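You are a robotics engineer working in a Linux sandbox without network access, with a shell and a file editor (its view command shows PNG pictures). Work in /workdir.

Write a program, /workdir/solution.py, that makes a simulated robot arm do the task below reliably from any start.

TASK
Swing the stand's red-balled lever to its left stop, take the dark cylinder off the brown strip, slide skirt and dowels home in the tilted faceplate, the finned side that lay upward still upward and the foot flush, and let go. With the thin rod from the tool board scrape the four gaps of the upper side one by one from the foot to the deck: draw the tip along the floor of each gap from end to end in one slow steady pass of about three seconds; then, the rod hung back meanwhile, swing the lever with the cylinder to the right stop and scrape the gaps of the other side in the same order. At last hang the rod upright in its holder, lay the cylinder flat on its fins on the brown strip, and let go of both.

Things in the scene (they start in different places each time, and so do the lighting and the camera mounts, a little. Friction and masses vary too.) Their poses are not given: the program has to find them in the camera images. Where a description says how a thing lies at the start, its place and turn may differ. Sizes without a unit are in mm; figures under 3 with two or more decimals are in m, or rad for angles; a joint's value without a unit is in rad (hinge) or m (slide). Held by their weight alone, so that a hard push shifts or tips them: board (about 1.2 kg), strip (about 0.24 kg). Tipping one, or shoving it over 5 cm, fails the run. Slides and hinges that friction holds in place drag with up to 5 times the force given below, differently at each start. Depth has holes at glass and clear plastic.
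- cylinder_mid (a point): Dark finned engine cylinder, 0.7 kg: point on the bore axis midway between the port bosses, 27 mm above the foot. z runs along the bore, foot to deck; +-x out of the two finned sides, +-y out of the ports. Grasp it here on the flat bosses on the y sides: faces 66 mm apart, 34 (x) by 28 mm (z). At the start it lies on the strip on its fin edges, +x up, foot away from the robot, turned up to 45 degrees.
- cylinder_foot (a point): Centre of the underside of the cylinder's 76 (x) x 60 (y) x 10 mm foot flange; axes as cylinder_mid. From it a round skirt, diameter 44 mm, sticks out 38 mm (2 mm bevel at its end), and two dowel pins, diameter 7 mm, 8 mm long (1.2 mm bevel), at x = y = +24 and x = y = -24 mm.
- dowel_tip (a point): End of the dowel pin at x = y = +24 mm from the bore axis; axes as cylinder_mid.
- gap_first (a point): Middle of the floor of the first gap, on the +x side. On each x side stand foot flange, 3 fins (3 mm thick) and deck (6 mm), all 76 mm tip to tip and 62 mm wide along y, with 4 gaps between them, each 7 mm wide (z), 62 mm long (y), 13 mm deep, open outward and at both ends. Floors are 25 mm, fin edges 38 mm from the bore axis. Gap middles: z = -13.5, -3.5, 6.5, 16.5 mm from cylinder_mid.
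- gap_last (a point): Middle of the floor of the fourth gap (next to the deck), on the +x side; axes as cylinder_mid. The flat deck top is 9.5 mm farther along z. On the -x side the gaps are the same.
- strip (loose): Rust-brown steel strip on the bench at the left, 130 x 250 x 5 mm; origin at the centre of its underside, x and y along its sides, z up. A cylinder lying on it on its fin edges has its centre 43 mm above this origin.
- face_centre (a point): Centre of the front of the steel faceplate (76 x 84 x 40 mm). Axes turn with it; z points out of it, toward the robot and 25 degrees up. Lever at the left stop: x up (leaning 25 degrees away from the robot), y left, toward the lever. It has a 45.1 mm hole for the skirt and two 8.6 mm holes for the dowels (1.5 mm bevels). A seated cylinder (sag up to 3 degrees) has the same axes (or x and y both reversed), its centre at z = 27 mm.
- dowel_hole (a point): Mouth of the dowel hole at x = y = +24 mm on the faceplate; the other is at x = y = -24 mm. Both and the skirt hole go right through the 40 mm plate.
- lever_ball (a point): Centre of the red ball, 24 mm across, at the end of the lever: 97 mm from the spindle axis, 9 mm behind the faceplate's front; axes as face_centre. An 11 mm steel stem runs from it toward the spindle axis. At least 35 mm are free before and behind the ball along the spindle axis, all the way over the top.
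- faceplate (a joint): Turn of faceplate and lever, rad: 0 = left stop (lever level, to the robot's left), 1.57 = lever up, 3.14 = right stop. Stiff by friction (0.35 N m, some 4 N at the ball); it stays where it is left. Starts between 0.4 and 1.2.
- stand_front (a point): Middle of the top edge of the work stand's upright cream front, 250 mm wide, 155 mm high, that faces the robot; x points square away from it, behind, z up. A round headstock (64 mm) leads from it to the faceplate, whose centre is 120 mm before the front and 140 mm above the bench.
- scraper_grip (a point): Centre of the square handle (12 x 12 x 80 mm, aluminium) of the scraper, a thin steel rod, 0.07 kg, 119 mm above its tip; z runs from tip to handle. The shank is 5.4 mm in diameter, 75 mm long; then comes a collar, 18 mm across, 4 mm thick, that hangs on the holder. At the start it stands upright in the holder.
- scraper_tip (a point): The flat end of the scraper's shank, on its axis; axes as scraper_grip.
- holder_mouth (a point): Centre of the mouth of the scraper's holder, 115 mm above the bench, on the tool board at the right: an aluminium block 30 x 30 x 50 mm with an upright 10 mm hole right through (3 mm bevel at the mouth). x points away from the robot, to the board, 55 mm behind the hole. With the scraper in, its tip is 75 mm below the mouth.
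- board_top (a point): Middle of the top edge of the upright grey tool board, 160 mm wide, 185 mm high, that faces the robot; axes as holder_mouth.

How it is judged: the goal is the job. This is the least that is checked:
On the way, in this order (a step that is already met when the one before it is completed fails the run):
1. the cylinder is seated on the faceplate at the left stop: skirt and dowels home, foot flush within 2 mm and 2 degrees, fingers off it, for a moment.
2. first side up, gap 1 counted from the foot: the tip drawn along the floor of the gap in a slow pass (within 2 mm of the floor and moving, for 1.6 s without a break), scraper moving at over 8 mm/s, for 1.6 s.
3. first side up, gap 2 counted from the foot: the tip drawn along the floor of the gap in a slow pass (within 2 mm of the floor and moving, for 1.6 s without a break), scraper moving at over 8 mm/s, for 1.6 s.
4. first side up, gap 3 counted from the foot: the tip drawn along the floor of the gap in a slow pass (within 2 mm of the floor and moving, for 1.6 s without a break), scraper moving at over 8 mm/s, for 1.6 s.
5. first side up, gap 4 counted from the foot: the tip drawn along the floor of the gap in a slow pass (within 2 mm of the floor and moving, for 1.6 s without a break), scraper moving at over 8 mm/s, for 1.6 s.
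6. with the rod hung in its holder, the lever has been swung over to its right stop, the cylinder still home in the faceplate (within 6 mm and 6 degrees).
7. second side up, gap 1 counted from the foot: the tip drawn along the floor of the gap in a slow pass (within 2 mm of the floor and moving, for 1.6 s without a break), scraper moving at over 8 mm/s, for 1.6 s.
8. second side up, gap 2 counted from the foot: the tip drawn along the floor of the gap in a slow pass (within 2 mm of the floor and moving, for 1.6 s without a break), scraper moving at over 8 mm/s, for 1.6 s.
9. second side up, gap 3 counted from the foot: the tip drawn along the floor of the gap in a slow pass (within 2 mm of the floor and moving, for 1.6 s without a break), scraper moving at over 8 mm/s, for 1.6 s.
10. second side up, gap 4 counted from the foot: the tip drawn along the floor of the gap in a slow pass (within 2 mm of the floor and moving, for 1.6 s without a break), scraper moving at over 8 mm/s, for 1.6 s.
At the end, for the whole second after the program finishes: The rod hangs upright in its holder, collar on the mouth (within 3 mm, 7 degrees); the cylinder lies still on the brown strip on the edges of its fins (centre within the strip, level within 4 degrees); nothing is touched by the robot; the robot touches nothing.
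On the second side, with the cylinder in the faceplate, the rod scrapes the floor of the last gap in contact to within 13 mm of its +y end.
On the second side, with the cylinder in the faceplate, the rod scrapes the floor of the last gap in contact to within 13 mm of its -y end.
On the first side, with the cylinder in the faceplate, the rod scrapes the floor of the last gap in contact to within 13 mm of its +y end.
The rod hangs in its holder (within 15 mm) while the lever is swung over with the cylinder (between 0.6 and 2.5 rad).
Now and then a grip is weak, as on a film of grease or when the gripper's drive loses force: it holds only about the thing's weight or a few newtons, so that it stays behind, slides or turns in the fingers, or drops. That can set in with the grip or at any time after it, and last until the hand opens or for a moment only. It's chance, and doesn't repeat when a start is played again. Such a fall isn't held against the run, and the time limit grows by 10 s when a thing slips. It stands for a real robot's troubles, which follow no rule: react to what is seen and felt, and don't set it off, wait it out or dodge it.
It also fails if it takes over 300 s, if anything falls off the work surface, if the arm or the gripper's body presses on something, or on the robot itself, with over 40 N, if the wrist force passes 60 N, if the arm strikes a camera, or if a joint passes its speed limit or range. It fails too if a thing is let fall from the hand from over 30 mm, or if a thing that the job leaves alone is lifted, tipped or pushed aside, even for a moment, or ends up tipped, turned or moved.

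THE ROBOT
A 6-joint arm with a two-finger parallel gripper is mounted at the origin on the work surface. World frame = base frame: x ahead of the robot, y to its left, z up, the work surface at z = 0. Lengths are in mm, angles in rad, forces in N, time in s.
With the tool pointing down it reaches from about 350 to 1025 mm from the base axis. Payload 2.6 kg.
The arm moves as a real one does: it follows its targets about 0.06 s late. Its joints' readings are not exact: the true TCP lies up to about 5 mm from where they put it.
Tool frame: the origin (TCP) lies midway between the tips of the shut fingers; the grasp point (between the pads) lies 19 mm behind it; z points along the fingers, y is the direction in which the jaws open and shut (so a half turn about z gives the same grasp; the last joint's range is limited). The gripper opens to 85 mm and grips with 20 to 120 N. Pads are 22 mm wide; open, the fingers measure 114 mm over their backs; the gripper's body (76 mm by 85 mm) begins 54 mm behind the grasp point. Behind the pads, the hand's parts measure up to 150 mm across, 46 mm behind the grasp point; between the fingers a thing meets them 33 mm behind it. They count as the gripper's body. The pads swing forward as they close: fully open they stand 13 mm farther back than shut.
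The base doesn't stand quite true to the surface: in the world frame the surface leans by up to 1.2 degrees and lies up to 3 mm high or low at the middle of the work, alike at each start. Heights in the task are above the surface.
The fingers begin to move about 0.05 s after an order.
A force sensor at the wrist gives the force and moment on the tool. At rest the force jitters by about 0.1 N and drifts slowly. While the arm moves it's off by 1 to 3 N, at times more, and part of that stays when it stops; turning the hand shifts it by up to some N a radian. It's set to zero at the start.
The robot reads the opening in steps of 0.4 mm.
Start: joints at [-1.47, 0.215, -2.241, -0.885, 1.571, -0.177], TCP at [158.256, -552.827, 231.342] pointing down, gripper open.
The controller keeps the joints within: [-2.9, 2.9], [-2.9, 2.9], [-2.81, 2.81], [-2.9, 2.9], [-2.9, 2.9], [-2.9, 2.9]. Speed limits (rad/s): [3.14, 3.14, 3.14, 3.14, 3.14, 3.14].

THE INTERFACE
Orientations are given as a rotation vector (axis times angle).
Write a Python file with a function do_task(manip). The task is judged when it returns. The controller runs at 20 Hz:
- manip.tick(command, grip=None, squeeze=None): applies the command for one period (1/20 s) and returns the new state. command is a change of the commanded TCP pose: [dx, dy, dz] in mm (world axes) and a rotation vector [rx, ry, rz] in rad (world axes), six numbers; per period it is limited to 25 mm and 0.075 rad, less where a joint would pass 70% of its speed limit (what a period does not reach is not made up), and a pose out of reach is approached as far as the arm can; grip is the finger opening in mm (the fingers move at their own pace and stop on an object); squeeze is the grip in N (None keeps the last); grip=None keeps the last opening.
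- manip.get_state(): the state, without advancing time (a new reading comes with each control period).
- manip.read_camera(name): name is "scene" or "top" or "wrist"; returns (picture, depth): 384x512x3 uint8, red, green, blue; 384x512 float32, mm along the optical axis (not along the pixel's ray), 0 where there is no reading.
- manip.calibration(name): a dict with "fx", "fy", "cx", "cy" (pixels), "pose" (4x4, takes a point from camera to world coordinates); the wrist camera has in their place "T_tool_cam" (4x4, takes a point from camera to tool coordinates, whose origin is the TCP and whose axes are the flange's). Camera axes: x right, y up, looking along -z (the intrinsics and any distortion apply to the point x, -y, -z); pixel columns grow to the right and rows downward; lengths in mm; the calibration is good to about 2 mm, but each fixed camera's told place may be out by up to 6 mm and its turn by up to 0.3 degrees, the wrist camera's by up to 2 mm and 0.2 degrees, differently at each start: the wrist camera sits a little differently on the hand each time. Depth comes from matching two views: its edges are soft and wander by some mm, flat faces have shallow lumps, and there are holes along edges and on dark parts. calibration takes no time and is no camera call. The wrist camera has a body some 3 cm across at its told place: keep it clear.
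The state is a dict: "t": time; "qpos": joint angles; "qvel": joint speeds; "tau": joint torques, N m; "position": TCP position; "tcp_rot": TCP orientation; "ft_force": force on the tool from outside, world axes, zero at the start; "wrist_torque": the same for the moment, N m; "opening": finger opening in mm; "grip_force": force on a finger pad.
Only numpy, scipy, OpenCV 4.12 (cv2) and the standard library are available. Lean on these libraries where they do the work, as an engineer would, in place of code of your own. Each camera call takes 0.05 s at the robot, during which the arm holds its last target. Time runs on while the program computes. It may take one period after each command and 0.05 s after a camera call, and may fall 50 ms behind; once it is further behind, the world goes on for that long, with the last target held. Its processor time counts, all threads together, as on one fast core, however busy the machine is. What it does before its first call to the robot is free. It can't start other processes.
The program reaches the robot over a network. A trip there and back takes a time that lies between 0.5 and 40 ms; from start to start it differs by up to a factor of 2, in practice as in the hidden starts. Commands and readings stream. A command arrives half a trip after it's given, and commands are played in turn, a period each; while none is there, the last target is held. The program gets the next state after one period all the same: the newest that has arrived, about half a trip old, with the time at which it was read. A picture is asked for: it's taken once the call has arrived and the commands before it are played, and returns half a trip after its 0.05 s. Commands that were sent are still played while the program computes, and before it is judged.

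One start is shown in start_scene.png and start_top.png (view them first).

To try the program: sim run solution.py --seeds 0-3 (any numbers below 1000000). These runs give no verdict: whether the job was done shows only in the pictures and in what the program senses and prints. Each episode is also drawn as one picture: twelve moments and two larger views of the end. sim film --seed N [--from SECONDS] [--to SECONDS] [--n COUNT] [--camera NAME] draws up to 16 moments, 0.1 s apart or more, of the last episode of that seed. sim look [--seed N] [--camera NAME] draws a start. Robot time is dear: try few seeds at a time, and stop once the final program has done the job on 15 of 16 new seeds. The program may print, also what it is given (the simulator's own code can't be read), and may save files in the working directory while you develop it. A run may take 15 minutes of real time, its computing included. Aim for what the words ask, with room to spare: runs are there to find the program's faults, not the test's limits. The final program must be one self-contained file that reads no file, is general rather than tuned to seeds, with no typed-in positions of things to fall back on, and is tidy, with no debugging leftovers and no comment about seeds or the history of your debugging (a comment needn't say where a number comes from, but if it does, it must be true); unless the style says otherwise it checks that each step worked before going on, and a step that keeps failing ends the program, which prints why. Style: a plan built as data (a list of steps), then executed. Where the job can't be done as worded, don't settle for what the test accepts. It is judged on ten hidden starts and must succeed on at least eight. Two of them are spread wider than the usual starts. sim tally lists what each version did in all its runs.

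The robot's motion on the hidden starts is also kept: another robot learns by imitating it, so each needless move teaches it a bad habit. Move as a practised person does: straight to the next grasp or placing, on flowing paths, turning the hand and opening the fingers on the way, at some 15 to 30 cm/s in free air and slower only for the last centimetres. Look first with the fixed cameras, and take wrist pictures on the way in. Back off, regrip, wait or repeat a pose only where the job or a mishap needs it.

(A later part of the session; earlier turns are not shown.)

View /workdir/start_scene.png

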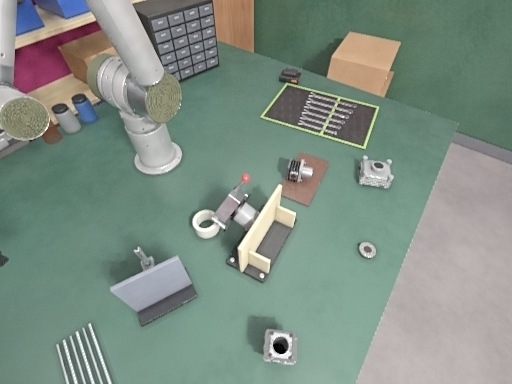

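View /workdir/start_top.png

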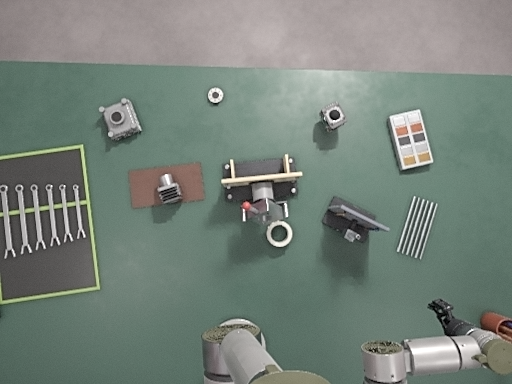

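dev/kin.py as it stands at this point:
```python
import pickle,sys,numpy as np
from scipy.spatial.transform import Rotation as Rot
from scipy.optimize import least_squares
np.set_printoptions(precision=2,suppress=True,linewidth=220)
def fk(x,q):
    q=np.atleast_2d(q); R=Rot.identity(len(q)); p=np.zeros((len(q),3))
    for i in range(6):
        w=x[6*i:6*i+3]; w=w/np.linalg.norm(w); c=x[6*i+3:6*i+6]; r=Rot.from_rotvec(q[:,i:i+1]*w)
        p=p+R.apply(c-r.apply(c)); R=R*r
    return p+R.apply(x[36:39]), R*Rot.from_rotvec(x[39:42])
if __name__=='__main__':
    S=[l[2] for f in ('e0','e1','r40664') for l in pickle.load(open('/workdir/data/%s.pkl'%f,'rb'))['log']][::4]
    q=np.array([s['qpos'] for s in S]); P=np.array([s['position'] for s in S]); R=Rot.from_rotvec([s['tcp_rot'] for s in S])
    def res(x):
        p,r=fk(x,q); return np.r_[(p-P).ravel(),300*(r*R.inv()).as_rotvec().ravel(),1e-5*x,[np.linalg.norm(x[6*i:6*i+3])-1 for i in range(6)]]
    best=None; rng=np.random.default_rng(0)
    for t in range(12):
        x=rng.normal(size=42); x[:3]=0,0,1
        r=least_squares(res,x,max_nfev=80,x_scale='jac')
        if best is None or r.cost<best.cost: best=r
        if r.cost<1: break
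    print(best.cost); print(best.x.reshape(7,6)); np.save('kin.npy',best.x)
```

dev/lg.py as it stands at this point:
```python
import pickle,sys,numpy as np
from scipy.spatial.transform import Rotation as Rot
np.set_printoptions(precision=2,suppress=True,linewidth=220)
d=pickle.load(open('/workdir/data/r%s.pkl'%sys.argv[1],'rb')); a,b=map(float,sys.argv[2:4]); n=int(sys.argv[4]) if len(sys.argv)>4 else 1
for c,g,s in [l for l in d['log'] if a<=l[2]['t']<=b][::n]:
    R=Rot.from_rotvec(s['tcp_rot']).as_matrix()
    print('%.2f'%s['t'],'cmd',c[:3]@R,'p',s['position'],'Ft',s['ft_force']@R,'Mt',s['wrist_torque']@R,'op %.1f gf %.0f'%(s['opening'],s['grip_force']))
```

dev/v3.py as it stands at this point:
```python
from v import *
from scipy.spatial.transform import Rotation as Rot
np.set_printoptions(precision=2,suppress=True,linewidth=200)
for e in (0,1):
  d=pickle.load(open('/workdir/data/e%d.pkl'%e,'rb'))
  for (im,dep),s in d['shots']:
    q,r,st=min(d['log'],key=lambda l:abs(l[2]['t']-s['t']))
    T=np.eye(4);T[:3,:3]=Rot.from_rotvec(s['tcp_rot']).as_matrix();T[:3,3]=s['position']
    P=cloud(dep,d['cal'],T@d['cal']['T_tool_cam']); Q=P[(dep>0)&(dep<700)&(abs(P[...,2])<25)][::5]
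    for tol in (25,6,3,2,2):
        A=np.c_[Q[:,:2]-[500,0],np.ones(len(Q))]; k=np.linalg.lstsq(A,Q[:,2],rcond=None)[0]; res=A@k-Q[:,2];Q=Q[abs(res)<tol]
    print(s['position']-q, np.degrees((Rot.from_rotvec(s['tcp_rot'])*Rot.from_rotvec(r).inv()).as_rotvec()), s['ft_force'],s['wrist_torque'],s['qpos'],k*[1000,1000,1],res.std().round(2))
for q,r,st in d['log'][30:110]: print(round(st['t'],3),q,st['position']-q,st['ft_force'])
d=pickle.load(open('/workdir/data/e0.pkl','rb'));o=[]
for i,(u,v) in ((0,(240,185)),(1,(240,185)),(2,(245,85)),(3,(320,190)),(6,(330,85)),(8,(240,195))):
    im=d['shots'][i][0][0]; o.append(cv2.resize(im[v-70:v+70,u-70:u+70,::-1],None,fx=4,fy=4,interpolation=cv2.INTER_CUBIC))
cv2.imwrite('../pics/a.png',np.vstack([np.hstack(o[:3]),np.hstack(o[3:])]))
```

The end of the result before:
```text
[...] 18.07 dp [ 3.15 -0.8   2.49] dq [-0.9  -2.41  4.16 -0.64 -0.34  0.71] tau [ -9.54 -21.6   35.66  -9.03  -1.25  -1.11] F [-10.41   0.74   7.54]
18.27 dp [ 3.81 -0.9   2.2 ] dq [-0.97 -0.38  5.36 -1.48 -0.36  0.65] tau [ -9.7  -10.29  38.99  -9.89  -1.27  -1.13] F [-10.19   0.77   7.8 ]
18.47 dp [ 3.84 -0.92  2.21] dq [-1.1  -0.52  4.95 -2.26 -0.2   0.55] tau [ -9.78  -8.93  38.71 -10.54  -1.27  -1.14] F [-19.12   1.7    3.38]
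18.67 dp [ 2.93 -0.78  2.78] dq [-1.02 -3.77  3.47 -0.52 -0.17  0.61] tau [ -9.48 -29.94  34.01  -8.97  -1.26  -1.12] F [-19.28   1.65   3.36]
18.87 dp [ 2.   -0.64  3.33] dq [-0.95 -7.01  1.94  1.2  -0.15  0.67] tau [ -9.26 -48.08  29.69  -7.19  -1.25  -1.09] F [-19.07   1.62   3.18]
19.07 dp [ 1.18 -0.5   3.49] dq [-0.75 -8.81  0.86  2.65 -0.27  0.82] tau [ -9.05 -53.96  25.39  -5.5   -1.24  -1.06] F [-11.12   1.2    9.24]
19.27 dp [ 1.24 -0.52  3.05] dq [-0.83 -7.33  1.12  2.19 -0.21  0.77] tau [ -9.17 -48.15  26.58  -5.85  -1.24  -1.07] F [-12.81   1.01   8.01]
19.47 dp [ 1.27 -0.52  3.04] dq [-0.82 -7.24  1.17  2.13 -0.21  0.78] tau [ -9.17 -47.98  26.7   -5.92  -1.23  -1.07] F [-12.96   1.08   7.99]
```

```bash
cd /workdir/dev; cat > ident.py <<'E'
import numpy as np, pickle, os
from scipy.spatial.transform import Rotation as Rot
AX=np.array([[0,0,1],[0,1,0],[0,-1,0],[0,1,0],[0,0,1],[0,-1,0.]]); C=np.array([[0,0,0],[0,0,325.24],[0,0,769.09],[0,0,1143.12],[0,101.54,0],[0,0,1377.56]])
def fk(q):
    R=Rot.identity();p=np.zeros(3)
    for w,c,a in zip(AX,C,q):
        r=Rot.from_rotvec(a*w); p=p+R.apply(c-r.apply(c)); R=R*r
    return p+R.apply([0,-136.52,1377.56]),R*Rot.from_rotvec([1.2092,-1.2092,1.2092])
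def do_task(m):
    cur=[np.array([-1.47,0.215,-2.241,-0.885,1.571,-0.177])]; log=[]
    def to(q):
        p0,R0=fk(cur[0]);p,R=fk(q); c=np.r_[p-p0,(R*R0.inv()).as_rotvec()] if (q!=cur[0]).any() else np.zeros(6)
        cur[0]=q; log.append((q,m.tick(c)))
    def lin(q,n,sm=False):
        q0=cur[0]
        for i in range(1,n+1):
            u=i/n; u=u*u*(3-2*u) if sm else u; to(q0+(q-q0)*u)
    print(m.get_state()['t'])
    for q in (np.array([-0.1,-0.05,-1.95,0.05,1.6,1.5]),np.array([-0.1,0.25,-1.6,0.1,1.6,1.5])):
        lin(q,50 if not log else 20,True)
        for i in range(10): to(cur[0]+1e-7)
        lin(q+.02,20);lin(q-.02,40);lin(q,50)
        for i in range(15): to(cur[0]+1e-6)
        lin(q-.012,40)
        for i in range(25): to(cur[0])
        lin(q+.01,15); lin(q-.01,15)
        for d in (.014,.002,-.014,-.002):
            to(cur[0]+d)
            for i in range(7): to(cur[0]+2e-5*np.sign(d))
    k=len([f for f in os.listdir('/workdir/data') if f.startswith('i')])
    pickle.dump(log,open('/workdir/data/i%d.pkl'%k,'wb'))
E
cd ..; sim run dev/ident.py --seeds 2-3; cd dev; cat > plot.py <<'E'
import numpy as np,cv2
def plot(panels,path,W=1700,H=190):
    out=[]
    for name,t,ys in panels:
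        im=np.full((H,W,3),255,np.uint8); lo,hi=name[1:] if len(name)==3 and not isinstance(name,str) else (min(np.min(y) for y in ys),max(np.max(y) for y in ys))
        f=lambda y:(H-8-(np.clip(y,lo,hi)-lo)/(hi-lo+1e-9)*(H-16)); g=lambda x:50+(x-t[0])/(t[-1]-t[0])*(W-60)
        for v in np.linspace(lo,hi,5): cv2.line(im,(50,int(f(v))),(W,int(f(v))),(215,)*3); cv2.putText(im,'%.1f'%v,(0,int(f(v))+4),0,.4,(0,0,0))
        st=max(1,int((t[-1]-t[0])/25))
        for v in np.arange(np.ceil(t[0]),t[-1],st): cv2.line(im,(int(g(v)),0),(int(g(v)),H),(230,)*3); cv2.putText(im,'%d'%v,(int(g(v)),H-1),0,.35,(0,0,0))
        for y,c in zip(ys,[(0,0,220),(0,150,0),(220,0,0),(0,0,0),(200,0,200),(0,160,200)]): cv2.polylines(im,[(np.c_[g(t),f(y)]*16).astype(np.int32)],False,c,1,cv2.LINE_AA,4)
        cv2.putText(im,name if isinstance(name,str) else name[0],(60,14),0,.5,(0,0,0)); out.append(im)
    cv2.imwrite(path,np.vstack(out))
E
cat > i2.py <<'E'
import pickle,numpy as np
from plot import plot
np.set_printoptions(precision=2,suppress=True,linewidth=220)
L=[pickle.load(open('../data/i%d.pkl'%k,'rb')) for k in (0,1)]
t=np.array([l[1]['t'] for l in L[0]]); qc=np.array([l[0] for l in L[0]]); q=[np.array([l[1]['qpos'] for l in x]) for x in L]; tau=[np.array([l[1]['tau'] for l in x]) for x in L]
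plot([(('e%d'%(j+1),-10,10),t,[1000*(qc-q[0])[:,j],1000*(qc-q[1])[:,j],np.gradient(qc[:,j])*3000]) for j in range(6)],'../pics/a.png')
plot([('tau%d'%(j+1),t[55:],[tau[0][55:,j],tau[1][55:,j]]) for j in range(6)],'../pics/b.png')
print(t[:3],[l[1]['t'] for l in L[1][:3]])
for i in range(278,314): print(round(t[i],3),1000*(qc[i]-qc[277]),1000*(q[0][i]-q[0][277]),tau[0][i])
E
python3 i2.py
```

View /workdir/pics/a.png

View /workdir/pics/b.png

```text
seed 2: ran (31.02 s)
  peaks (forces smoothed over 0.04 s; joint_speed as a share of its limit): {'wrist_N': 3.29, 'joint_speed': 0.32}
  printed:
    0.0
seed 3: ran (31.02 s)
  peaks (forces smoothed over 0.04 s; joint_speed as a share of its limit): {'wrist_N': 3.29, 'joint_speed': 0.32}
  printed:
    0.0
seed 2 drawn, picture: /workdir/pics/film_20_2.png
seed 3 drawn, picture: /workdir/pics/film_20_3.png
2 run
[0.04 0.09 0.14] [0.0333, 0.0833, 0.1333]
13.942 [-1.33 -1.33 -1.33 -1.33 -1.33 -1.33] [-1.65 -1.66 -1.57 -1.59 -1.5  -1.46] [ -8.25 -47.4   19.22  -9.35  -1.18  -1.07]
13.992 [-2.67 -2.67 -2.67 -2.67 -2.67 -2.67] [-3.2  -3.25 -3.06 -3.14 -2.97 -2.91] [ -8.24 -47.4   19.22  -9.36  -1.19  -1.07]
14.042 [11.33 11.33 11.33 11.33 11.33 11.33] [-4.67 -4.7  -4.45 -4.44 -4.36 -4.15] [  3.51 -26.39  26.8   -7.82  -0.7   -0.65]
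14.092 [11.35 11.35 11.35 11.35 11.35 11.35] [-2.59 -3.66 -2.79 -3.18 -4.12 -2.83] [13.71 11.93 44.47 -0.56  2.17  1.78]
14.142 [11.37 11.37 11.37 11.37 11.37 11.37] [5.19 2.1  3.   0.56 4.35 4.34] [ -1.01 -14.77  32.53  -1.37   0.55   0.6 ]
14.192 [11.39 11.39 11.39 11.39 11.39 11.39] [4.74 3.85 3.98 3.47 5.5  5.41] [  7.33 -10.63  38.15  -2.07   0.94   1.1 ]
14.242 [11.41 11.41 11.41 11.41 11.41 11.41] [5.04 4.41 4.85 4.17 5.73 5.91] [ 9.22 -6.26 38.29 -1.37  1.22  1.11]
14.292 [11.43 11.43 11.43 11.43 11.43 11.43] [5.69 4.32 5.23 5.12 5.97 6.82] [ 7.28 -3.23 38.72 -1.66  1.25  1.02]
14.342 [11.45 11.45 11.45 11.45 11.45 11.45] [5.57 5.03 6.1  5.54 6.59 7.08] [ 9.06 -3.83 37.88 -1.38  1.22  1.07]
14.392 [11.47 11.47 11.47 11.47 11.47 11.47] [6.12 5.71 6.56 6.21 7.04 7.44] [ 8.39 -4.96 38.18 -1.55  1.22  1.06]
14.442 [13.47 13.47 13.47 13.47 13.47 13.47] [6.61 6.34 7.04 6.71 7.43 7.73] [ 9.52 -2.23 39.27 -1.36  1.27  1.11]
14.492 [13.49 13.49 13.49 13.49 13.49 13.49] [7.67 7.5  8.23 8.08 8.43 8.97] [ 9.02 -3.11 38.71 -1.58  1.3   1.07]
14.542 [13.51 13.51 13.51 13.51 13.51 13.51] [ 9.55  9.34  9.68  9.08 10.08 10.06] [ 6.4  -8.06 36.89 -1.51  1.07  1.  ]
14.592 [13.53 13.53 13.53 13.53 13.53 13.53] [ 9.81 10.05 10.01  9.58 10.1  10.16] [ 8.18 -7.12 38.2  -1.61  1.18  1.08]
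14.642 [13.55 13.55 13.55 13.55 13.55 13.55] [10.17 10.31 10.19  9.68 10.17 10.36] [ 8.27 -5.97 38.24 -1.48  1.23  1.05]
14.692 [13.57 13.57 13.57 13.57 13.57 13.57] [10.44 10.34 10.25  9.85 10.16 10.47] [ 8.04 -5.16 38.37 -1.53  1.28  1.06]
14.742 [13.59 13.59 13.59 13.59 13.59 13.59] [10.54 10.42 10.36  9.93 10.15 10.55] [ 8.3  -5.14 38.22 -1.49  1.34  1.06]
14.792 [13.61 13.61 13.61 13.61 13.61 13.61] [10.66 10.48 10.45 10.04 10.15 10.62] [ 8.22 -5.17 38.27 -1.51  1.4   1.06]
14.842 [-0.39 -0.39 -0.39 -0.39 -0.39 -0.39] [10.74 10.52 10.51 10.11 10.19 10.66] [-10.23 -33.66  27.83  -3.87   0.74   0.52]
14.892 [-0.41 -0.41 -0.41 -0.41 -0.41 -0.41] [ 8.35  9.2   8.67  8.18 10.09  8.87] [-13.55 -63.54  12.96 -10.02  -2.18  -1.82]
14.942 [-0.43 -0.43 -0.43 -0.43 -0.43 -0.43] [-0.16  2.89  2.13  4.12  1.04  1.05] [  1.83 -36.77  25.51  -9.58  -0.46  -0.54]
14.992 [-0.45 -0.45 -0.45 -0.45 -0.45 -0.45] [ 0.45  1.03  1.13  1.08 -0.06  0.14] [ -7.4  -41.12  19.57  -8.7   -0.86  -1.11]
15.042 [-0.47 -0.47 -0.47 -0.47 -0.47 -0.47] [ 0.05  0.39  0.21  0.41 -0.38 -0.44] [ -9.19 -45.62  19.34  -9.52  -1.15  -1.07]
15.092 [-0.49 -0.49 -0.49 -0.49 -0.49 -0.49] [-0.61  0.58 -0.11 -0.61 -0.51 -1.28] [ -7.14 -49.22  18.76  -9.15  -1.24  -1.03]
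15.142 [-0.51 -0.51 -0.51 -0.51 -0.51 -0.51] [-0.41 -0.09 -1.01 -1.01 -1.17 -1.55] [ -9.16 -48.59  19.67  -9.51  -1.18  -1.07]
15.192 [-0.53 -0.53 -0.53 -0.53 -0.53 -0.53] [-0.97 -0.74 -1.45 -1.68 -1.69 -1.93] [ -8.39 -47.41  19.36  -9.3   -1.17  -1.06]
15.242 [-2.53 -2.53 -2.53 -2.53 -2.53 -2.53] [-1.41 -1.36 -1.91 -2.18 -2.08 -2.21] [ -9.53 -50.18  18.28  -9.5   -1.22  -1.11]
15.292 [-2.55 -2.55 -2.55 -2.55 -2.55 -2.55] [-2.48 -2.49 -3.09 -3.58 -3.1  -3.46] [ -9.05 -49.3   18.86  -9.27  -1.26  -1.07]
15.342 [-2.57 -2.57 -2.57 -2.57 -2.57 -2.57] [-4.35 -4.31 -4.57 -4.57 -4.76 -4.56] [ -6.41 -44.28  20.63  -9.35  -1.03  -1.  ]
15.392 [-2.59 -2.59 -2.59 -2.59 -2.59 -2.59] [-4.55 -5.05 -4.89 -5.07 -4.78 -4.66] [ -8.23 -45.21  19.38  -9.24  -1.14  -1.07]
15.442 [-2.61 -2.61 -2.61 -2.61 -2.61 -2.61] [-4.96 -5.28 -5.06 -5.18 -4.85 -4.84] [ -8.26 -46.33  19.31  -9.38  -1.2   -1.06]
15.492 [-2.63 -2.63 -2.63 -2.63 -2.63 -2.63] [-5.21 -5.33 -5.1  -5.35 -4.83 -4.97] [ -8.07 -47.2   19.18  -9.32  -1.26  -1.06]
15.542 [-2.65 -2.65 -2.65 -2.65 -2.65 -2.65] [-5.29 -5.41 -5.23 -5.44 -4.82 -5.04] [ -8.31 -47.2   19.33  -9.37  -1.31  -1.06]
15.592 [-2.67 -2.67 -2.67 -2.67 -2.67 -2.67] [-5.43 -5.44 -5.32 -5.55 -4.82 -5.12] [ -8.23 -47.18  19.28  -9.35  -1.37  -1.07]
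15.642 [-2.59 -0.42 -0.06 -2.23 -2.59 -2.59] [-5.48 -5.48 -5.4  -5.63 -5.29 -5.17] [ -8.23 -43.01  21.04  -9.31  -1.14  -1.06]
15.692 [-2.39  6.01  7.41 -0.99 -2.39 -2.39] [-5.53 -5.48 -5.36 -5.63 -5.49 -5.2 ] [ -7.89 -15.85  33.65  -8.82  -1.13  -1.05]
```

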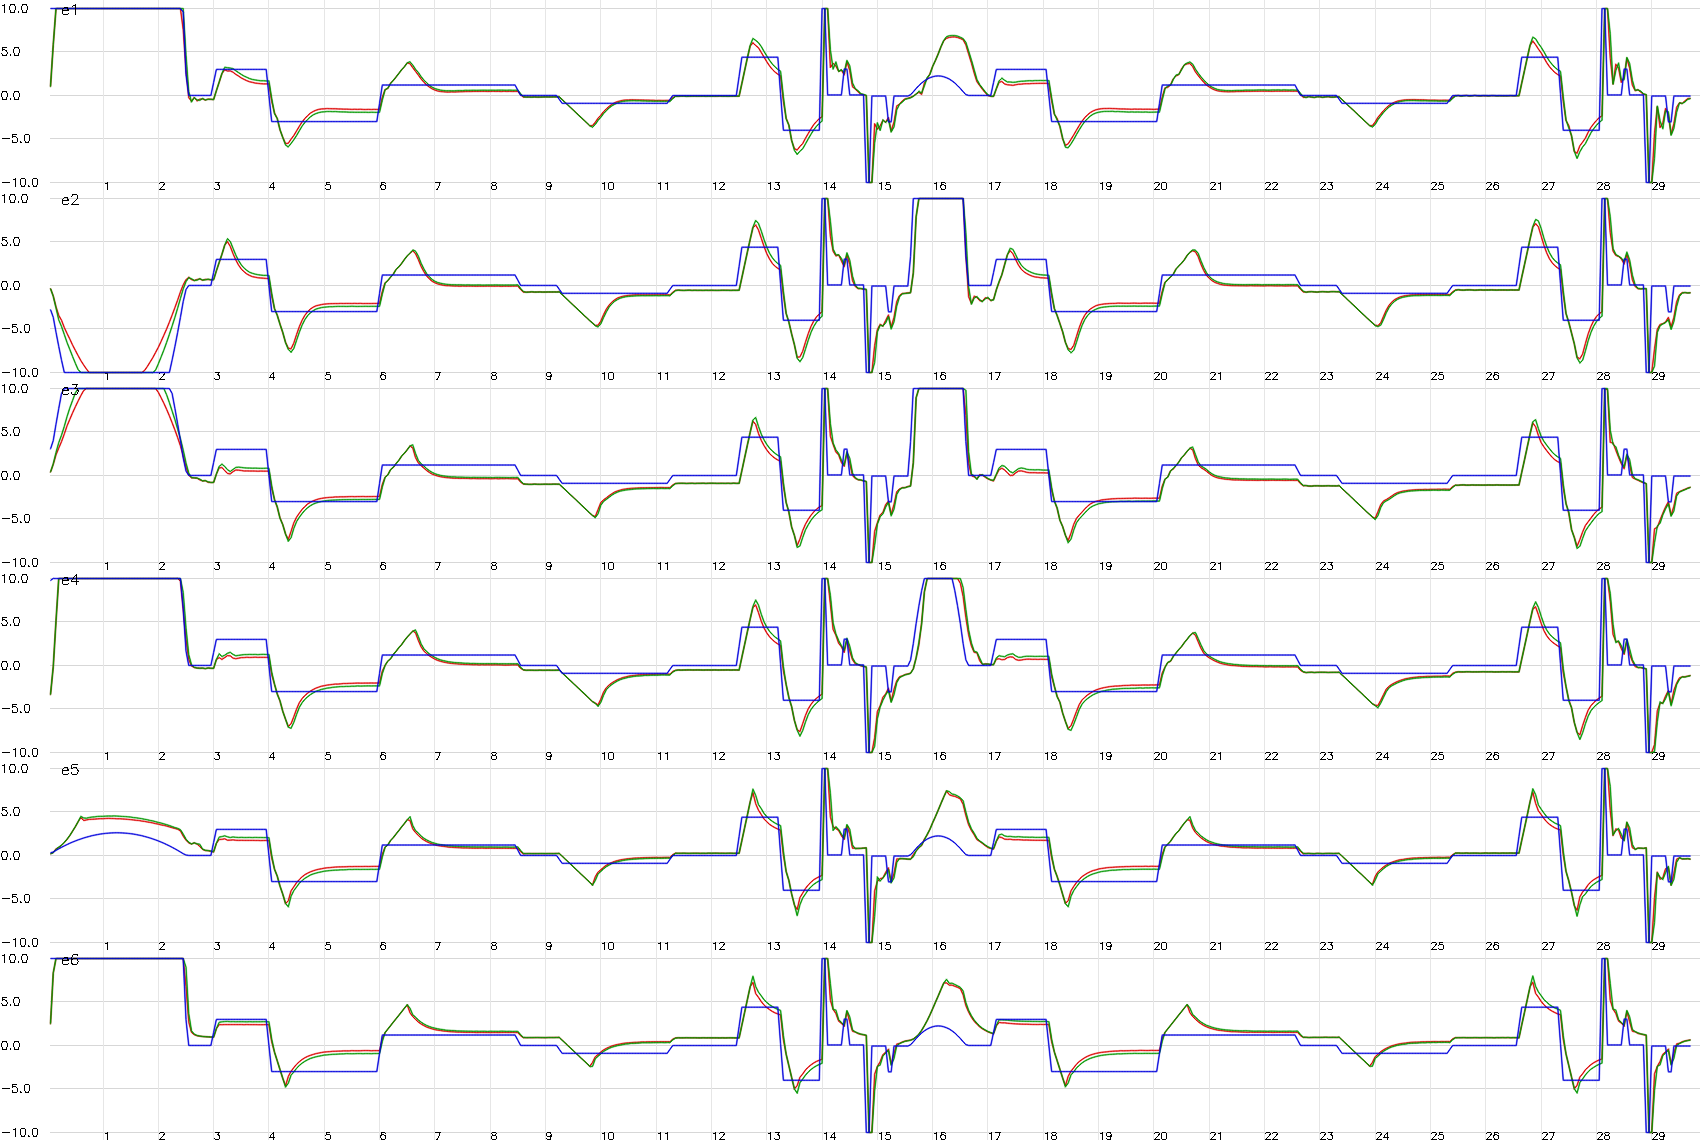

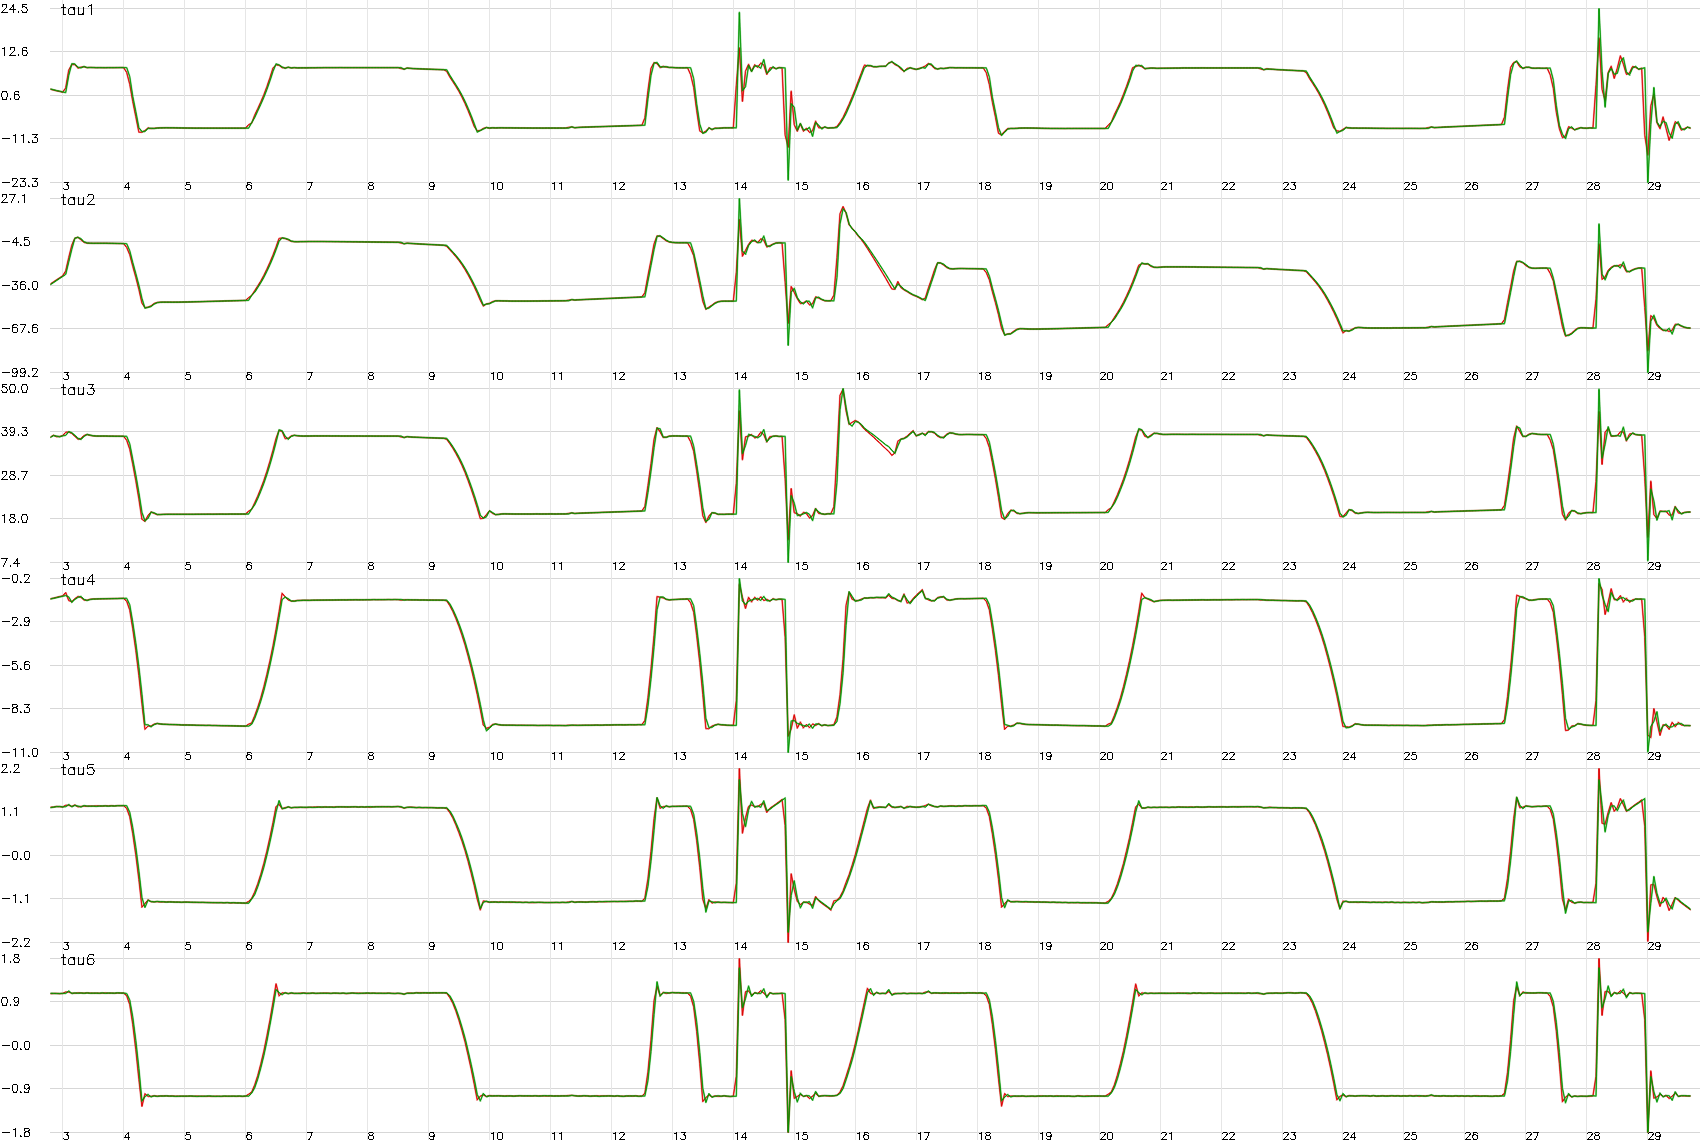

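```bash
cd /workdir/dev; cat > i3.py <<'E'
import pickle,numpy as np
from kin import *
L=pickle.load(open('../data/i0.pkl','rb'))
t=np.array([l[1]['t'] for l in L]); qc=np.array([l[0] for l in L]); q=np.array([l[1]['qpos'] for l in L]); tau=np.array([l[1]['tau'] for l in L]); v=np.array([l[1]['qvel'] for l in L])
off=(qc-q)[int(12.3/.05)]; print('off',off*1000); qc=qc-off
n=np.arange(len(t)); KP=[]
for lag in (1.0,1.45):
  e=np.array([np.interp(n-lag,n,qc[:,j]) for j in range(6)]).T-q
  for j in range(6):
    m=(abs(v[1:,j])<1e-3)&(abs(v[:-1,j])<1e-3)&(t[1:]>3)&(t[1:]<13.9)&(abs(np.diff(tau[:,j]))>0.002*np.ptp(tau[60:270,j]))
    A=np.c_[np.diff(e[:,j]),(e[1:,j]+e[:-1,j])/2*.05][m]; k=np.linalg.lstsq(A,np.diff(tau[:,j])[m],rcond=None)[0]
    F=(tau[int(8/.05),j]-tau[int(10.8/.05),j])/2
    print(lag,j,m.sum(),k,'Ti',(k[0]/k[1]).round(3),'F',F.round(2),'f',(1000*F/k[0]).round(2),np.std(A@k-np.diff(tau[:,j])[m]).round(3))
    if lag>1.2: KP.append(k[0])
KP=np.array(KP)
x=np.load('kin.npy')
for key,rs in (('62672',[(4.9,6.4)]),('40664',[(13.3,13.8),(16.6,17.8)])):
  d=pickle.load(open('/workdir/data/r%s.pkl'%key,'rb')); print(d['log'][0][2]['t'],d['log'][0][2]['position'])
  p,R=fk(x,np.array([-1.47,0.215,-2.241,-0.885,1.571,-0.177])-off); p=p[0];R=R[0]; Q=[];S=[]
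  for c,g,s in d['log']:
    p=p+c[:3]; R=Rot.from_rotvec(c[3:])*R
    if any(a-.3<=s['t']<=b for a,b in rs):
        def r(q): u,v=fk(x,q); return np.r_[u[0]-p,300*(v[0]*R.inv()).as_rotvec()]
        Q.append(least_squares(r,s['qpos']).x);S.append(s)
  Q=np.array(Q); n=np.arange(len(Q)); e=np.array([np.interp(n-1.3,n,Q[:,j]) for j in range(6)]).T-[s['qpos'] for s in S]; I=np.array([s['tau'] for s in S])/KP-e
  for i in n[1:]:
    if any(a<=S[i]['t']<=b for a,b in rs): print('%.2f |F| %.1f'%(S[i]['t'],np.linalg.norm(S[i]['ft_force'])),'e',e[i]*1e3,'dI',(I[i]-I[i-1])*1e3)
E
python3 i3.py
```

```text
off [-0.08 -0.56 -0.91 -0.52  0.26  0.88]
1.0 0 18 [4635.78 2300.06] Ti 2.016 F 8.3 f 1.79 0.608
1.0 1 29 [ 6999.53 17425.94] Ti 0.402 F 21.41 f 3.06 0.803
1.0 2 21 [2978.84 9999.61] Ti 0.298 F 9.54 f 3.2 0.338
1.0 3 20 [ 861.4  4376.29] Ti 0.197 F 3.91 f 4.54 0.075
1.0 4 23 [ 312.04 1787.13] Ti 0.175 F 1.19 f 3.82 0.024
1.0 5 35 [ 297.45 1919.58] Ti 0.155 F 1.06 f 3.57 0.019
1.45 0 18 [ 5844.79 -1939.69] Ti -3.013 F 8.3 f 1.42 1.114
1.45 1 29 [ 8472.4  14611.32] Ti 0.58 F 21.41 f 2.53 1.306
1.45 2 21 [3597.07 8446.95] Ti 0.426 F 9.54 f 2.65 0.591
1.45 3 20 [1124.53 3876.61] Ti 0.29 F 3.91 f 3.48 0.136
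1.45 4 23 [ 435.35 1424.88] Ti 0.306 F 1.19 f 2.74 0.032
1.45 5 35 [ 374.17 1691.13] Ti 0.221 F 1.06 f 2.84 0.024
0.175 [ 158.2  -551.67  230.21]
4.94 |F| 0.5 e [-0.83 -0.3  -0.72 -0.62  0.1  -0.99] dI [-0.18  0.23 -0.09  0.03 -0.04 -0.13]
4.99 |F| 0.2 e [-0.76 -0.41 -0.73 -0.59  0.12 -0.92] dI [-0.09  0.14 -0.02 -0.06 -0.02 -0.07]
5.04 |F| 2.9 e [-0.69 -0.4  -0.76 -0.74  0.25 -0.88] dI [-0.08  0.04  0.04  0.12 -0.15 -0.03]
5.09 |F| 10.4 e [-0.7  -0.03 -0.67 -1.37  0.57 -0.92] dI [-0.01 -0.37 -0.1   0.55 -0.29 -0.04]
5.14 |F| 18.5 e [-0.86  0.34 -0.56 -1.95  1.34 -1.  ] dI [ 0.13 -0.5  -0.21  0.53 -0.15  0.05]
5.19 |F| 19.0 e [-1.    0.29 -0.55 -1.74  1.56 -1.06] dI [ 0.05 -0.53  0.28 -0.12 -0.15 -0.02]
5.24 |F| 20.9 e [-1.09 -0.7  -1.13 -1.31  1.43 -1.2 ] dI [-0.05  0.07  0.23 -0.28  0.07  0.01]
5.29 |F| 19.6 e [-1.31 -1.61 -1.65 -0.72  1.46 -1.35] dI [ 0.11  0.1   0.31 -0.42 -0.1  -0.02]
5.34 |F| 20.1 e [-1.41 -2.67 -2.3  -0.19  1.28 -1.51] dI [ 0.28  0.28  0.32 -0.35  0.12 -0.01]
5.39 |F| 20.5 e [-1.39 -3.61 -2.85  0.3   0.89 -1.01] dI [-0.    0.3   0.32 -0.33  0.32  0.15]
5.44 |F| 14.5 e [-1.43 -4.65 -3.13  0.66  0.96 -1.03] dI [-0.01  0.44  0.13 -0.2  -0.13 -0.17]
5.49 |F| 1.4 e [-0.94 -6.82 -2.35  0.7   0.66 -1.1 ] dI [-0.26  1.64 -0.18  0.11  0.24 -0.08]
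5.54 |F| 1.0 e [-0.58 -8.34 -0.74  0.28  0.43 -1.2 ] dI [-0.21  0.78 -0.62  0.6   0.23 -0.01]
5.59 |F| 2.4 e [-0.71 -7.68 -0.21  0.62  0.34 -0.55] dI [-0.04 -0.49 -0.47 -0.19  0.11 -0.01]
5.64 |F| 11.7 e [-0.69 -6.93 -0.31  1.2  -0.33 -0.52] dI [-0.03 -0.62 -0.08 -0.36  0.68 -0.07]
5.69 |F| 16.0 e [-0.58 -6.83 -0.27  1.32 -0.61 -0.51] dI [-0.1  -0.4   0.05  0.07  0.27  0.03]
5.74 |F| 20.6 e [-0.53 -6.23  0.21  1.31 -0.57 -0.43] dI [ 0.04 -0.52 -0.04 -0.06  0.01 -0.04]
5.79 |F| 20.0 e [-0.36 -5.5   0.8   1.14 -0.62 -0.32] dI [-0.07  0.    0.03  0.04  0.09 -0.01]
5.84 |F| 19.5 e [-0.23 -4.51  1.61  0.95 -0.43 -0.17] dI [-0.01 -0.14 -0.06  0.03 -0.15  0.03]
5.89 |F| 20.3 e [-0.02 -3.37  2.53  0.78 -0.46 -0.01] dI [-0.13 -0.4  -0.22  0.    0.12 -0.02]
5.94 |F| 19.6 e [ 0.13 -2.36  3.35  0.59 -0.33  0.15] dI [-0.06 -0.32 -0.14  0.03 -0.07  0.03]
5.99 |F| 19.7 e [ 0.34 -1.28  4.23  0.42 -0.29  0.33] dI [-0.12 -0.36 -0.18  0.    0.03 -0.01]
6.04 |F| 20.0 e [ 0.49 -0.2   5.1   0.23 -0.2   0.49] dI [-0.07 -0.4  -0.2   0.03 -0.04 -0.  ]
6.09 |F| 19.8 e [ 0.66  0.82  5.94  0.05 -0.14  0.64] dI [-0.09 -0.34 -0.17  0.02  0.01  0.01]
6.14 |F| 18.1 e [ 0.79  1.75  6.59 -0.38 -0.    0.78] dI [-0.05 -0.93 -0.76  0.27 -0.09  0.04]
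6.19 |F| 11.5 e [ 0.91  2.38  6.92 -1.09  0.21  0.93] dI [-0.04 -0.6  -0.27  0.56 -0.15  0.01]
6.24 |F| 6.0 e [ 0.96  2.93  7.21 -1.76  0.48  1.04] dI [ 0.09 -0.32  0.18  0.44 -0.19  0.21]
6.29 |F| 6.8 e [ 0.97  3.07  6.95 -2.72  0.68  1.09] dI [ 0.15 -0.05  0.48  0.58 -0.11  0.38]
6.34 |F| 16.2 e [ 0.92  2.88  6.3  -3.55  0.82  1.04] dI [ 0.09  0.15  0.72  0.6  -0.07  0.26]
6.39 |F| 14.7 e [ 0.77  2.93  6.13 -3.75  1.04  1.02] dI [ 0.11 -0.03  0.36  0.21 -0.23  0.03]
0.2167 [ 158.19 -551.68  230.22]
13.32 |F| 2.9 e [-0.61 -2.26 -0.53  0.27  0.09 -0.11] dI [-0.2  -0.25  0.04  0.09 -0.    0.05]
13.38 |F| 2.6 e [-0.47 -2.2  -0.56  0.3   0.08 -0.1 ] dI [-0.14 -0.35  0.02  0.06  0.01  0.02]
13.43 |F| 3.0 e [-0.39 -2.2  -0.6   0.32  0.46 -0.12] dI [-0.09 -0.01  0.03  0.06 -0.37  0.05]
13.47 |F| 2.1 e [-0.18 -1.7  -0.41  0.71  0.23 -0.08] dI [-0.14 -0.27 -0.16 -0.29  0.3  -0.03]
13.53 |F| 1.7 e [-0.3  -1.36 -0.27  0.9   0.32 -0.12] dI [ 0.03 -0.32 -0.1  -0.16 -0.04  0.04]
13.57 |F| 8.7 e [-0.27 -0.85 -0.3   1.42  0.23 -0.12] dI [-0.02 -0.45  0.06 -0.53  0.13  0.01]
13.62 |F| 3.0 e [-0.34 -0.36 -0.69  0.45  0.34 -0.12] dI [ 0.07 -0.28  0.41  0.99 -0.06  0.01]
13.68 |F| 3.0 e [-0.2  -0.38 -0.74  0.21  0.09 -0.06] dI [-0.14 -0.39 -0.01  0.54  0.28 -0.06]
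13.72 |F| 3.9 e [-0.27 -1.52 -0.82  1.11  0.25 -0.07] dI [ 0.07  0.47 -0.18  0.5  -0.12  0.04]
13.78 |F| 8.5 e [-0.14 -3.74 -0.55  2.93  0.09 -0.11] dI [-0.13  1.15 -0.87  1.04  0.17  0.07]
16.62 |F| 6.3 e [-0.84  0.52  3.86  0.23 -0.4  -0.53] dI [ 0.1  -1.29 -0.62 -0.09  0.08 -0.01]
16.67 |F| 6.9 e [-0.72  0.7   3.85 -0.27 -0.28 -0.54] dI [-0.16 -0.58  0.02  0.08 -0.18 -0.02]
16.72 |F| 6.9 e [-0.89  0.86  3.14 -0.24 -0.41 -0.53] dI [ 0.12 -0.28  0.53  0.1   0.09  0.  ]
16.77 |F| 6.4 e [-0.91  0.97  2.18 -0.29 -0.49 -0.64] dI [-0.04 -0.08  0.7   0.17 -0.    0.08]
16.82 |F| 10.6 e [-1.4   1.43  2.94 -2.34 -0.28 -0.73] dI [ 0.44 -0.31  0.01  0.57 -0.25 -0.  ]
16.87 |F| 15.2 e [-1.37  0.57  3.48 -3.62 -1.07 -0.65] dI [-0.03  0.39 -0.05  0.86  0.75 -0.11]
16.92 |F| 16.9 e [-1.55  0.15  3.87 -4.07 -0.73 -0.78] dI [ 0.18  0.39 -0.12  0.27 -0.34  0.11]
16.97 |F| 17.4 e [-1.5  -0.21  3.9  -3.93 -0.83 -0.73] dI [-0.03  0.32 -0.15  0.07  0.09 -0.07]
17.02 |F| 16.6 e [-1.54 -0.81  3.63 -3.47 -0.75 -0.75] dI [ 0.06 -0.17 -0.02 -0.07 -0.06  0.04]
17.07 |F| 17.0 e [-1.5  -1.68  3.34 -2.99 -0.78 -0.72] dI [-0.03  0.23  0.   -0.04  0.02 -0.02]
17.12 |F| 16.8 e [-1.49 -2.38  3.02 -2.54 -0.77 -0.73] dI [-0.    0.25  0.1  -0.05  0.    0.03]
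17.17 |F| 17.0 e [-1.48 -3.14  2.75 -2.1  -0.77 -0.69] dI [ 0.    0.24  0.04 -0.02  0.   -0.01]
17.22 |F| 16.8 e [-1.46 -3.88  2.45 -1.62 -0.75 -0.68] dI [-0.01  0.25  0.07 -0.07 -0.03 -0.  ]
17.27 |F| 16.9 e [-1.44 -4.67  2.16 -1.16 -0.74 -0.67] dI [-0.01  0.26  0.05 -0.03  0.01 -0.01]
17.32 |F| 16.7 e [-1.43 -5.4   1.87 -0.7  -0.74 -0.66] dI [-0.01  0.27  0.06 -0.05 -0.01  0.  ]
17.37 |F| 17.0 e [-1.41 -6.16  1.58 -0.25 -0.73 -0.64] dI [-0.01  0.26  0.06 -0.04  0.    0.01]
17.42 |F| 16.9 e [-1.4  -6.89  1.3   0.2  -0.72 -0.64] dI [-0.01  0.26  0.06 -0.04 -0.01 -0.01]
17.47 |F| 16.3 e [-1.38 -7.61  1.    0.65 -0.73 -0.61] dI [-0.01  0.65  0.05 -0.04  0.02  0.  ]
17.52 |F| 13.2 e [-1.3  -8.08  0.74  1.24 -0.8  -0.57] dI [-0.07  0.49  0.03 -0.18  0.08 -0.02]
17.57 |F| 12.5 e [-1.22 -8.48  0.53  1.69 -0.82 -0.53] dI [-0.08  0.34  0.07 -0.13  0.03 -0.01]
17.62 |F| 12.5 e [-1.25 -8.09  0.54  1.73 -0.69 -0.57] dI [ 0.02 -0.16  0.19 -0.1  -0.14  0.01]
17.67 |F| 13.0 e [-1.27 -7.46  0.9   1.35 -0.73 -0.58] dI [-0.    0.18  0.02  0.08  0.06  0.  ]
17.72 |F| 13.1 e [-1.3  -6.67  1.27  1.02 -0.7  -0.6 ] dI [ 0.02 -0.28 -0.06  0.02 -0.06  0.02]
17.77 |F| 13.0 e [-1.29 -6.16  1.59  0.78 -0.74 -0.61] dI [-0.01 -0.27 -0.12  0.04  0.04 -0.03]
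```

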